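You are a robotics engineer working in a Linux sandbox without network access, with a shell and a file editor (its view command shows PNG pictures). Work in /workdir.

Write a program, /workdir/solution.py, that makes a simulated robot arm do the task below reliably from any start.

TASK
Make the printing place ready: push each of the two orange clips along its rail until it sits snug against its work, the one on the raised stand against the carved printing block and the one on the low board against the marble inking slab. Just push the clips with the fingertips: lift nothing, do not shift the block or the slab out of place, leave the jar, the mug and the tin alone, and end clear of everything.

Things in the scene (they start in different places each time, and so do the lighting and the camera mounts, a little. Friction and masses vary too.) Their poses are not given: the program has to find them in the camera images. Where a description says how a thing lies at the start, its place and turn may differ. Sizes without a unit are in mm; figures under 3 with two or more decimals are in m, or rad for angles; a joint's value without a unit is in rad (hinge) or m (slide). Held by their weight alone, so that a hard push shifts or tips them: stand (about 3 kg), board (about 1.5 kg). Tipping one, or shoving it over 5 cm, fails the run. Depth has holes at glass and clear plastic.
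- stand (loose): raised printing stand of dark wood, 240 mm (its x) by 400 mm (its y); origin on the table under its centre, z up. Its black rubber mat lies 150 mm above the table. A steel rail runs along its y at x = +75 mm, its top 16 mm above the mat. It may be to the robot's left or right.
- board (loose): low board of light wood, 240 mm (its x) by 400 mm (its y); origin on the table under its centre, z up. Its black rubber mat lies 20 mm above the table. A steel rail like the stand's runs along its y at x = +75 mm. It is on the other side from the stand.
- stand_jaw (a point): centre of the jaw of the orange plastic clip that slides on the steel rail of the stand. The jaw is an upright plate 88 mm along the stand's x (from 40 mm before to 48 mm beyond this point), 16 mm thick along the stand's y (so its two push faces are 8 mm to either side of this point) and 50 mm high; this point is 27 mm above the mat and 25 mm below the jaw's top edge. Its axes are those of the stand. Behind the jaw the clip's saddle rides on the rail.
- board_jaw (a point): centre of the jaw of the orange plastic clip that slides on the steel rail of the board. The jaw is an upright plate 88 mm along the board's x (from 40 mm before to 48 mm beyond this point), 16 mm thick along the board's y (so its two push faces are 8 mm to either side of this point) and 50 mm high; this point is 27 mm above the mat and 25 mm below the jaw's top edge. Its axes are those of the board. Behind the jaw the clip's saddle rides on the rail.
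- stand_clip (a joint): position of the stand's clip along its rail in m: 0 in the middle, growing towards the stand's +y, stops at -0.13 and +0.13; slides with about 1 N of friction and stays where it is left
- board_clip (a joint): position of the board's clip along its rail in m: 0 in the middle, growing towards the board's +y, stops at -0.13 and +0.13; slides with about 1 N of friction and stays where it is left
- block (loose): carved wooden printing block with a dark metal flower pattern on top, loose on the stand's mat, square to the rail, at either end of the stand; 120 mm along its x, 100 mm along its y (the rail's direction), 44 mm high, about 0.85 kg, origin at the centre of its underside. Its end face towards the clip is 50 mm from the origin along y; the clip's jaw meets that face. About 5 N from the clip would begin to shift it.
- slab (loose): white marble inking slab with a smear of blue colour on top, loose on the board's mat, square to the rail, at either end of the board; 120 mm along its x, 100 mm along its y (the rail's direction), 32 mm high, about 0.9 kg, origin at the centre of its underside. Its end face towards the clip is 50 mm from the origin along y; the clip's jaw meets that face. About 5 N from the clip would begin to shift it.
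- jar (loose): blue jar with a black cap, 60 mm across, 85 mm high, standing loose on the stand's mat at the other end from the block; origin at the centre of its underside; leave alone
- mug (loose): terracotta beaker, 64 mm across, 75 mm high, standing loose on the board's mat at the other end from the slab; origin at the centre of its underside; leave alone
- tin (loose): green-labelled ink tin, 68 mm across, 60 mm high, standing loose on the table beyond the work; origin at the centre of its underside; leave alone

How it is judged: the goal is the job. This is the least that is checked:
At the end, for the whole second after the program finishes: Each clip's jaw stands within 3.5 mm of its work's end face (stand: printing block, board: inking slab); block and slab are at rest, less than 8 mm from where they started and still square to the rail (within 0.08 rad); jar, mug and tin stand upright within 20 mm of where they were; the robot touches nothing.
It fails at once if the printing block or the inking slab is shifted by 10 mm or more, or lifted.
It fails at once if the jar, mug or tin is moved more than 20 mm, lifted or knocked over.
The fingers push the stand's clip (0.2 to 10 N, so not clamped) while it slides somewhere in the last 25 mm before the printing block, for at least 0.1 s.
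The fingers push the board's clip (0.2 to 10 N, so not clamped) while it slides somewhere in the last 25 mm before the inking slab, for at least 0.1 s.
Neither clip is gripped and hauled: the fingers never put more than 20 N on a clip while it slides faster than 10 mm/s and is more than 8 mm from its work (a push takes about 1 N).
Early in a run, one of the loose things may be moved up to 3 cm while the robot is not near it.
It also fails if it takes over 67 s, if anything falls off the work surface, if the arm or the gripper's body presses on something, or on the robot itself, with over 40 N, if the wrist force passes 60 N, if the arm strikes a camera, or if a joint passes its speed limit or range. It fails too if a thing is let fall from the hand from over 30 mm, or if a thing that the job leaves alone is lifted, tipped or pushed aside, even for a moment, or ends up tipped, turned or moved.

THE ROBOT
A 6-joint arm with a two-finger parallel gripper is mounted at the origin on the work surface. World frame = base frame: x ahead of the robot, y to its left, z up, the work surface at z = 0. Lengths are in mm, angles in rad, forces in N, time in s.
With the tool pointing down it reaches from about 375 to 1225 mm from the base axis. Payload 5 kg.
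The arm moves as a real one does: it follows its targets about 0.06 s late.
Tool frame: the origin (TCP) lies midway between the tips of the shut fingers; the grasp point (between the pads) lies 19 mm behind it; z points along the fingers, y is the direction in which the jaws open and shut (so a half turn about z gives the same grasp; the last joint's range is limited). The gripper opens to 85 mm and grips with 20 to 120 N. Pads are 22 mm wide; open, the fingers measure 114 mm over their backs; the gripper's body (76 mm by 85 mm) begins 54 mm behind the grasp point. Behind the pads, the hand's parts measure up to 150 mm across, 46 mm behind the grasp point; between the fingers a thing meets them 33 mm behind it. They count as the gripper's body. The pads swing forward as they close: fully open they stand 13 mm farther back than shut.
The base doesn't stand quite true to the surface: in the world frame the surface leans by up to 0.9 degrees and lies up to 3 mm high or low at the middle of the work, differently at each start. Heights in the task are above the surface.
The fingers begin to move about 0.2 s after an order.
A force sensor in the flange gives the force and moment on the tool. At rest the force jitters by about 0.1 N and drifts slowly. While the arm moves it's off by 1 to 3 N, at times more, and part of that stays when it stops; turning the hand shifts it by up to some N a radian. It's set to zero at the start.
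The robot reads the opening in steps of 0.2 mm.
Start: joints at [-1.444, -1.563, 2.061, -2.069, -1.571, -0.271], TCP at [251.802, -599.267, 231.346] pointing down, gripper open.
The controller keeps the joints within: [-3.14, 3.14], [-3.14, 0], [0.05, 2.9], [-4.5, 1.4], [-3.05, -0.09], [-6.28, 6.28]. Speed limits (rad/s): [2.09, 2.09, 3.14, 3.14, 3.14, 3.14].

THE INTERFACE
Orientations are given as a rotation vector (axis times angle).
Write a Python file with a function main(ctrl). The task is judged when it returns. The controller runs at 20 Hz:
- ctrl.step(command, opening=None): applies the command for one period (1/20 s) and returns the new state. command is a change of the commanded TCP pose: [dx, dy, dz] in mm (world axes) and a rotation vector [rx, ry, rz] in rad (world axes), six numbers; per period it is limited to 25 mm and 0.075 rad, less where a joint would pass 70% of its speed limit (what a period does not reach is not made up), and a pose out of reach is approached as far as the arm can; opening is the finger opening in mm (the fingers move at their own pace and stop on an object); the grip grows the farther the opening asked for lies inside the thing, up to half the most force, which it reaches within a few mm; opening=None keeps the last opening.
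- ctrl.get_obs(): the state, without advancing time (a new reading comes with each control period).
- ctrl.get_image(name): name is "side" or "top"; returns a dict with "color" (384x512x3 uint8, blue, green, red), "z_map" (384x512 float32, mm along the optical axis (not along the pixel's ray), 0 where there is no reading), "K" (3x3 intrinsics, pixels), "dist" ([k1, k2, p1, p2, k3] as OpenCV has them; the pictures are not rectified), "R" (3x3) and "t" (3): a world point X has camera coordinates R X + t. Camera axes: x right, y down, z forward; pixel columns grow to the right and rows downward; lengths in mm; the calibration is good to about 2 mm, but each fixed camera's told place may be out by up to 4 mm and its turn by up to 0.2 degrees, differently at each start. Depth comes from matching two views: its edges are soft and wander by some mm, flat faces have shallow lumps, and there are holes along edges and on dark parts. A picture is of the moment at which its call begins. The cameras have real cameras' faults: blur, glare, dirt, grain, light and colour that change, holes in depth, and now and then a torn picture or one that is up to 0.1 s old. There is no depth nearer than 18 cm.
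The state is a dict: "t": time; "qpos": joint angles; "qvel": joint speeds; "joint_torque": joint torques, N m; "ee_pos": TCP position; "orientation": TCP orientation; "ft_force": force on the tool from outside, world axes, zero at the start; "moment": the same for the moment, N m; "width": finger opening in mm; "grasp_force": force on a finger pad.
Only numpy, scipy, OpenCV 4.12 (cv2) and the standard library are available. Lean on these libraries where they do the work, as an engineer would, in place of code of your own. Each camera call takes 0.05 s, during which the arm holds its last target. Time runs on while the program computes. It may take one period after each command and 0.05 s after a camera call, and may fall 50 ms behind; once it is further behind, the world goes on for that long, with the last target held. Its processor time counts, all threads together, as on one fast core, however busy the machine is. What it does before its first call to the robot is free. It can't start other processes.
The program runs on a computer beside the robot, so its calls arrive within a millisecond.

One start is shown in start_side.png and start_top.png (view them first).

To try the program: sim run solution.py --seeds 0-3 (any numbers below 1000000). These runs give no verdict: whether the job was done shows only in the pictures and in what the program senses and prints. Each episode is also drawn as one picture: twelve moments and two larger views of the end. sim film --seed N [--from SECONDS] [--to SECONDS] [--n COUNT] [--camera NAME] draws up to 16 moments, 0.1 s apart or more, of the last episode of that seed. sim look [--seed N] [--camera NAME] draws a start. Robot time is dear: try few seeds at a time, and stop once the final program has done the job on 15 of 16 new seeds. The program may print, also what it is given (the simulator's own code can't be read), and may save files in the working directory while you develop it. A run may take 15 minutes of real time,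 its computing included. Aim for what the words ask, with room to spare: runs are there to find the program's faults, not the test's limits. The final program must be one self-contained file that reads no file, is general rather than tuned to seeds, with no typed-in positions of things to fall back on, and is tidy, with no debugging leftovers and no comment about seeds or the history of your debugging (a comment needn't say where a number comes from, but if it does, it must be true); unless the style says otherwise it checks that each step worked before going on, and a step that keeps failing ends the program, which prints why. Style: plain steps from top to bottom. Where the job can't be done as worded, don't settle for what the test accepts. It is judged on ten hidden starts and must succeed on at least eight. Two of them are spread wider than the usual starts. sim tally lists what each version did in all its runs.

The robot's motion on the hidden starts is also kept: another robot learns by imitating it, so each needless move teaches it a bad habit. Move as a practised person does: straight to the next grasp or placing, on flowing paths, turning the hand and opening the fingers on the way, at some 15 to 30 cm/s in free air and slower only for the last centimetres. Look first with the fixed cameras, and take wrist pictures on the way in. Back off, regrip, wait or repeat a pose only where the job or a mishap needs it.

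View /workdir/start_side.png

View /workdir/start_top.png

```bash
cd /workdir; ls -la; sim --help; sim run --help; sim look --help; nproc; python3 -c "import cv2, scipy; print(cv2.__version__, scipy.__version__); import matplotlib"
```

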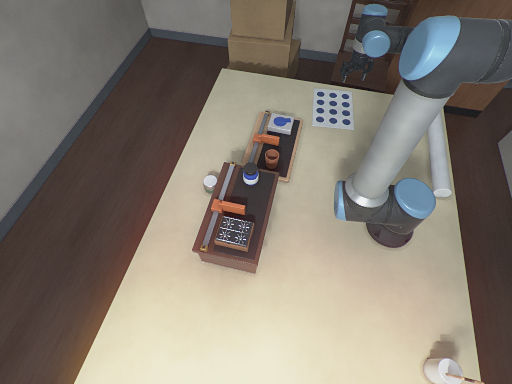

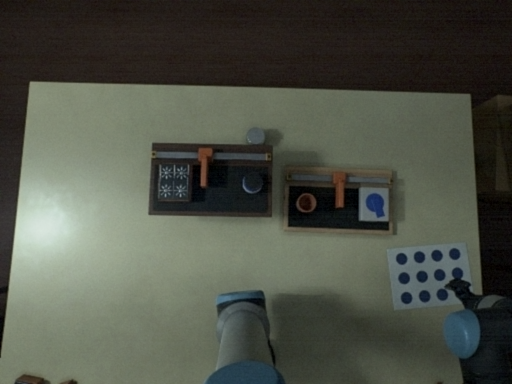

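```text
total 492
drwxr-xr-x  3 agent agent   4096 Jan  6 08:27 .
drwxr-xr-x 23 root  root    4096 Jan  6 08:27 ..
drwxr-xr-x  2 agent agent   4096 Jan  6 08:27 pics
-rw-r--r--  1 agent agent 256185 Jan  1  1970 start_side.png
-rw-r--r--  1 agent agent 230442 Jan  1  1970 start_top.png
usage: sim [-h] {run,look,film,tally} ...

positional arguments:
  {run,look,film,tally}

options:
  -h, --help            show this help message and exit
usage: sim run [-h] [--seeds SEEDS] [--film] program

positional arguments:
  program

options:
  -h, --help     show this help message and exit
  --seeds SEEDS
  --film
usage: sim look [-h] [--seed SEED] [--camera CAMERA]

options:
  -h, --help       show this help message and exit
  --seed SEED
  --camera CAMERA
4
4.12.0 1.16.1
Traceback (most recent call last):
  File "<string>", line 1, in <module>
    import cv2, scipy; print(cv2.__version__, scipy.__version__); import matplotlib
                                                                  ^^^^^^^^^^^^^^^^^
ModuleNotFoundError: No module named 'matplotlib'
```

```bash
cd /workdir; mkdir -p data; cat > cap.py <<'E'
import numpy as np, pickle, os, time
def main(ctrl):
    o=ctrl.get_obs()
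    ims=[(n,ctrl.get_image(n)) for n in ["top","side"]*3]
    k=int(abs(ims[0][1]['t'][0]*1000+ims[1][1]['t'][1]*77))
    pickle.dump((o,ims),open(f'/workdir/data/c_{k}.pkl','wb'))
    print(k,o)
    for n,i in ims[:2]: print(n,i['K'],i['dist'],i['R'],i['t'],-i['R'].T@i['t'])
E
sim run cap.py --seeds 0-7; ls data pics; sim tally
```

```text
seed 0: ran (1.6 s)
  peaks (forces smoothed over 0.04 s; joint_speed as a share of its limit): {'wrist_N': 0.03, 'joint_speed': 0.0}
  printed:
    9237 {'t': 0.0, 'qpos': array([-1.44401102, -1.56330599,  2.06122109, -2.06879577, -1.57079958,
           -0.27102883]), 'qvel': array([ 5.72619247e-04, -3.67046063e-04, -1.09209273e-03, -7.05788708e-04,
           -8.87127408e-04,  3.50866609e-05]), 'joint_torque': array([-2.93168798e-01, -4.16038769e+01, -4.16333579e+01, -4.13342682e+00,
            1.37731939e-03,  3.01250388e-03]), 'ee_pos': array([ 251.7936717 , -599.25694079,  231.33627869]), 'orientation': array([ 2.61653924e+00, -1.73865256e+00,  8.28243885e-05]), 'ft_force': array([0., 0., 0.]), 'moment': array([-7.95415457e-05, -1.11917496e-03,  6.77000572e-04]), 'grasp_force': 0.0, 'width': 85.32000000000001}
    top [[351.616   0.    255.5  ]
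     [  0.    351.616 191.5  ]
     [  0.      0.      1.   ]] [-0.05  0.06  0.    0.    0.  ] [[-0.00590655 -0.999963   -0.00625348]
     [-0.99080715  0.00669745 -0.13511598]
     [ 0.13515287  0.00539792 -0.99081005]] [  -7.46482718  608.04501712 1185.80938894] [ 442.14572169  -17.93781122 1257.02178546]
    side [[293.384   0.    256.524]
     [  0.    293.432 185.292]
     [  0.      0.      1.   ]] [-3.283e-02  3.659e-02 -2.300e-04  3.000e-05 -1.260e-02] [[-0.96188862 -0.27328791  0.00916505]
     [-0.23545927  0.81077081 -0.53591942]
     [ 0.13902954 -0.51765279 -0.84421939]] [ 570.86072594  216.91664407 1238.06187961] [ 428.05229485  621.02584253 1156.213714  ]
seed 1: ran (1.6 s)
  peaks (forces smoothed over 0.04 s; joint_speed as a share of its limit): {'wrist_N': 0.02, 'joint_speed': 0.0}
  printed:
    27876 {'t': 0.0, 'qpos': array([-1.44399749, -1.56329369,  2.06120249, -2.06880919, -1.57079569,
           -0.27099311]), 'qvel': array([-2.88973723e-04,  1.99403307e-04, -1.19199441e-03,  2.78725272e-05,
            1.04074753e-03,  9.80314212e-04]), 'joint_torque': array([ 5.24919919e-01, -4.21744074e+01, -4.14578912e+01, -4.11624631e+00,
            3.70911637e-02,  6.90558300e-03]), 'ee_pos': array([ 251.80478614, -599.26824943,  231.34175479]), 'orientation': array([ 2.61650963e+00, -1.73867475e+00,  1.07715122e-04]), 'ft_force': array([0., 0., 0.]), 'moment': array([0.01297187, 0.00864742, 0.00488794]), 'grasp_force': 0.0, 'width': 85.32000000000001}
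    top [[351.616   0.    255.5  ]
     [  0.    351.616 191.5  ]
     [  0.      0.      1.   ]] [-0.05  0.06  0.    0.    0.  ] [[-0.02008153 -0.9997976  -0.00122504]
     [-0.99106521  0.0200677  -0.13185991]
     [ 0.13185781 -0.00143385 -0.9912676 ]] [  13.88134626  607.27434382 1209.3304225 ] [ 442.66757893    3.42593362 1278.86221649]
    side [[293.384   0.    256.524]
     [  0.    293.432 185.292]
     [  0.      0.      1.   ]] [-3.283e-02  3.659e-02 -2.300e-04  3.000e-05 -1.260e-02] [[-9.72051561e-01 -2.34766083e-01  8.05962539e-04]
     [-1.98568836e-01  8.20335307e-01 -5.36302528e-01]
     [ 1.25244484e-01 -5.21473748e-01 -8.44025443e-01]] [ 580.12495011  181.75687675 1263.83734079] [ 441.71395851  646.15007442 1163.71998529]
seed 2: ran (1.6 s)
  peaks (forces smoothed over 0.04 s; joint_speed as a share of its limit): {'wrist_N': 0.03, 'joint_speed': 0.0}
  printed:
    4314 {'t': 0.0, 'qpos': array([-1.44397946, -1.56329315,  2.06121099, -2.06879705, -1.57081038,
           -0.27098254]), 'qvel': array([-0.00057429, -0.00049122,  0.00080865,  0.00062059,  0.00072873,
           -0.00085106]), 'joint_torque': array([-4.84217240e-01, -4.14970750e+01, -4.16703460e+01, -4.13700500e+00,
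           -4.50613176e-03, -5.44669495e-03]), 'ee_pos': array([ 251.81032373, -599.25603656,  231.33466848]), 'orientation': array([ 2.61652146e+00, -1.73866854e+00,  6.84945585e-05]), 'ft_force': array([0., 0., 0.]), 'moment': array([-0.00019913,  0.00188453,  0.00142111]), 'grasp_force': 0.0, 'width': 85.32000000000001}
    top [[351.616   0.    255.5  ]
     [  0.    351.616 191.5  ]
     [  0.      0.      1.   ]] [-0.05  0.06  0.    0.    0.  ] [[ 0.01476221 -0.99974549  0.01705959]
     [-0.98983521 -0.01702524 -0.14119634]
     [ 0.14145084 -0.01480181 -0.98983462]] [ -21.25016169  609.43114224 1205.10845895] [ 433.0864909     6.96874253 1279.27003105]
    side [[293.384   0.    256.524]
     [  0.    293.432 185.292]
     [  0.      0.      1.   ]] [-3.283e-02  3.659e-02 -2.300e-04  3.000e-05 -1.260e-02] [[-0.96100741 -0.27649492 -0.00391475]
     [-0.23126176  0.81139188 -0.53680649]
     [ 0.15160066 -0.51496968 -0.84369631]] [ 583.86652197  219.94714954 1267.20324094] [ 419.85656381  635.54404313 1189.48945056]
seed 3: ran (1.6 s)
  peaks (forces smoothed over 0.04 s; joint_speed as a share of its limit): {'wrist_N': 0.05, 'joint_speed': 0.0}
  printed:
    20409 {'t': 0.0, 'qpos': array([-1.44399267, -1.56329562,  2.06119758, -2.06879869, -1.57077769,
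           -0.27100051]), 'qvel': array([-6.40598214e-04,  5.92492239e-04,  6.98917166e-05,  6.25155241e-04,
            2.50144946e-05, -5.46656918e-04]), 'joint_torque': array([-7.11034879e-01, -4.20606820e+01, -4.15014707e+01, -4.11228185e+00,
           -2.39070427e-02, -1.06095075e-03]), 'ee_pos': array([ 251.81280517, -599.26599499,  231.34474653]), 'orientation': array([ 2.61653238e+00, -1.73866682e+00,  1.25320758e-04]), 'ft_force': array([0., 0., 0.]), 'moment': array([-0.01021204,  0.00159949,  0.00778489]), 'grasp_force': 0.0, 'width': 85.32000000000001}
    top [[351.616   0.    255.5  ]
     [  0.    351.616 191.5  ]
     [  0.      0.      1.   ]] [-0.05  0.06  0.    0.    0.  ] [[ 0.02337914 -0.99964644 -0.01266553]
     [-0.99196725 -0.02162043 -0.1246336 ]
     [ 0.1243157   0.01547761 -0.99212199]] [   3.94473632  586.31827844 1213.32057935] [ 430.68150751   -2.1595113  1276.8869521 ]
    side [[293.384   0.    256.524]
     [  0.    293.432 185.292]
     [  0.      0.      1.   ]] [-3.283e-02  3.659e-02 -2.300e-04  3.000e-05 -1.260e-02] [[-0.96458396 -0.26361681 -0.00916295]
     [-0.21252657  0.79727995 -0.56495765]
     [ 0.15623777 -0.54300171 -0.82506903]] [ 557.66870378  213.82810294 1235.92898724] [ 390.2636555  647.6415466 1145.640436 ]
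seed 4: ran (1.6 s)
  peaks (forces smoothed over 0.04 s; joint_speed as a share of its limit): {'wrist_N': 0.02, 'joint_speed': 0.0}
  printed:
    16166 {'t': 0.0, 'qpos': array([-1.44399462, -1.56329306,  2.0612072 , -2.0687878 , -1.57079299,
           -0.27100115]), 'qvel': array([ 3.00999401e-04, -6.32033445e-06, -1.25076528e-04, -7.69049081e-04,
           -4.51690696e-05,  4.55195945e-04]), 'joint_torque': array([ 4.52126500e-01, -4.23593488e+01, -4.14149591e+01, -4.11013760e+00,
            1.54445427e-02, -4.24091209e-03]), 'ee_pos': array([ 251.80617238, -599.25867535,  231.33586027]), 'orientation': array([ 2.61653743e+00, -1.73867264e+00,  8.34500510e-05]), 'ft_force': array([0., 0., 0.]), 'moment': array([ 0.00181154, -0.00338817,  0.01585499]), 'grasp_force': 0.0, 'width': 85.32000000000001}
    top [[351.616   0.    255.5  ]
     [  0.    351.616 191.5  ]
     [  0.      0.      1.   ]] [-0.05  0.06  0.    0.    0.  ] [[ 0.01313167 -0.99985117 -0.01118905]
     [-0.99037432 -0.01146356 -0.13793946]
     [ 0.13779067  0.01289272 -0.99037746]] [   1.58556628  611.79888633 1212.98671508] [ 438.75083359   -7.03997334 1285.72365114]
    side [[293.384   0.    256.524]
     [  0.    293.432 185.292]
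     [  0.      0.      1.   ]] [-3.283e-02  3.659e-02 -2.300e-04  3.000e-05 -1.260e-02] [[-0.97811569 -0.20767828  0.01262661]
     [-0.18295002  0.82957556 -0.52757338]
     [ 0.09909081 -0.51833784 -0.84941562]] [ 557.71136918  189.35632552 1279.31927977] [ 453.38020342  621.85874973 1179.53113373]
seed 5: ran (1.6 s)
  peaks (forces smoothed over 0.04 s; joint_speed as a share of its limit): {'wrist_N': 0.03, 'joint_speed': 0.0}
  printed:
    15135 {'t': 0.0, 'qpos': array([-1.44399168, -1.56330738,  2.06120372, -2.06881916, -1.57079038,
           -0.27101823]), 'qvel': array([ 3.08076281e-04,  1.60771805e-03, -7.99355235e-04, -1.33553636e-03,
            3.45320878e-04, -2.63398026e-05]), 'joint_torque': array([-4.69371929e-01, -4.13025396e+01, -4.17422251e+01, -4.13606658e+00,
           -7.99269828e-03,  3.51203060e-03]), 'ee_pos': array([ 251.80998651, -599.26808491,  231.35075638]), 'orientation': array([ 2.61652529e+00, -1.73862683e+00,  1.37070196e-04]), 'ft_force': array([0., 0., 0.]), 'moment': array([-0.0152587 , -0.00536665, -0.00130178]), 'grasp_force': 0.0, 'width': 85.32000000000001}
    top [[351.616   0.    255.5  ]
     [  0.    351.616 191.5  ]
     [  0.      0.      1.   ]] [-0.05  0.06  0.    0.    0.  ] [[-0.01477809 -0.99988243  0.00409031]
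     [-0.99137741  0.01411946 -0.13027463]
     [ 0.13020156 -0.00598025 -0.99146951]] [-2.14072362e-01  5.97460114e+02  1.20006747e+03] [ 436.05463501   -1.47315315 1267.6650787 ]
    side [[293.384   0.    256.524]
     [  0.    293.432 185.292]
     [  0.      0.      1.   ]] [-3.283e-02  3.659e-02 -2.300e-04  3.000e-05 -1.260e-02] [[-0.96987034 -0.24295513 -0.01800892]
     [-0.19526475  0.81943614 -0.53888412]
     [ 0.14568182 -0.51913122 -0.84218738]] [ 572.78843539  199.34128478 1254.36283971] [ 411.7169861   626.99334367 1174.14570796]
seed 6: ran (1.6 s)
  peaks (forces smoothed over 0.04 s; joint_speed as a share of its limit): {'wrist_N': 0.04, 'joint_speed': 0.0}
  printed:
    2389 {'t': 0.0, 'qpos': array([-1.44401243, -1.56330958,  2.06120311, -2.06880425, -1.57081493,
           -0.2709849 ]), 'qvel': array([-4.19357292e-04,  1.25866421e-03,  3.51325734e-04, -9.42615431e-04,
            4.30952533e-05,  3.19641870e-04]), 'joint_torque': array([ 3.16261064e-01, -4.19538125e+01, -4.15338486e+01, -4.11398177e+00,
            3.20565903e-02,  3.44448236e-03]), 'ee_pos': array([ 251.78997568, -599.27015003,  231.35071994]), 'orientation': array([ 2.61647253e+00, -1.73869375e+00,  9.54630408e-05]), 'ft_force': array([0., 0., 0.]), 'moment': array([ 0.0018873 , -0.01021137,  0.00704111]), 'grasp_force': 0.0, 'width': 85.32000000000001}
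    top [[351.616   0.    255.5  ]
     [  0.    351.616 191.5  ]
     [  0.      0.      1.   ]] [-0.05  0.06  0.    0.    0.  ] [[ 1.19042000e-02 -9.99928899e-01 -6.98169762e-04]
     [-9.94092169e-01 -1.17593754e-02 -1.07900312e-01]
     [ 1.07884430e-01  1.97851199e-03 -9.94161473e-01]] [ -19.73600212  611.70949056 1214.12893596] [ 477.34494676  -14.94344598 1273.0300778 ]
    side [[293.384   0.    256.524]
     [  0.    293.432 185.292]
     [  0.      0.      1.   ]] [-3.283e-02  3.659e-02 -2.300e-04  3.000e-05 -1.260e-02] [[-0.96767065 -0.25116725  0.02298963]
     [-0.22294015  0.80915901 -0.54365375]
     [ 0.11794575 -0.53120308 -0.83899469]] [ 557.4063177   225.28388396 1258.6445551 ] [ 441.15877709  626.30759708 1165.65795786]
seed 7: ran (1.6 s)
  peaks (forces smoothed over 0.04 s; joint_speed as a share of its limit): {'wrist_N': 0.03, 'joint_speed': 0.0}
  printed:
    10704 {'t': 0.0, 'qpos': array([-1.44400745, -1.56329259,  2.06120036, -2.06882441, -1.57079282,
           -0.2710138 ]), 'qvel': array([-0.00034198,  0.00015559,  0.00013711,  0.0001619 ,  0.00109758,
           -0.00077653]), 'joint_torque': array([-7.17583086e-01, -4.14013044e+01, -4.17025787e+01, -4.12157105e+00,
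           -1.95030689e-02, -1.05737417e-02]), 'ee_pos': array([ 251.80036337, -599.27626936,  231.34421327]), 'orientation': array([ 2.61651029e+00, -1.73865495e+00,  1.27821849e-04]), 'ft_force': array([0., 0., 0.]), 'moment': array([ 0.01203332, -0.00419431, -0.01111042]), 'grasp_force': 0.0, 'width': 85.32000000000001}
    top [[351.616   0.    255.5  ]
     [  0.    351.616 191.5  ]
     [  0.      0.      1.   ]] [-0.05  0.06  0.    0.    0.  ] [[ 0.02885032 -0.99928095 -0.02460174]
     [-0.98781825 -0.02473701 -0.1536333 ]
     [ 0.15291426  0.02873441 -0.98782163]] [  -2.30170286  603.31307227 1182.37290334] [ 415.22839443  -21.35067632 1260.60587522]
    side [[293.384   0.    256.524]
     [  0.    293.432 185.292]
     [  0.      0.      1.   ]] [-3.283e-02  3.659e-02 -2.300e-04  3.000e-05 -1.260e-02] [[-0.96988715 -0.24229659 -0.02472393]
     [-0.19593005  0.83650422 -0.51173441]
     [ 0.14467317 -0.49148047 -0.85878788]] [ 566.5834545   168.91655374 1251.39007618] [ 401.57526927  611.0156088  1175.12721214]
8 run
data:
c_10704.pkl
c_15135.pkl
c_16166.pkl
c_20409.pkl
c_2389.pkl
c_27876.pkl
c_4314.pkl
c_9237.pkl

pics:
version 1, cap.py: 8 runs, on seeds 0-7; peak wrist force 0 N, highest fall 0 mm, largest shift of a thing to be left alone 0 mm
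The program as it stands hasn't run.
```

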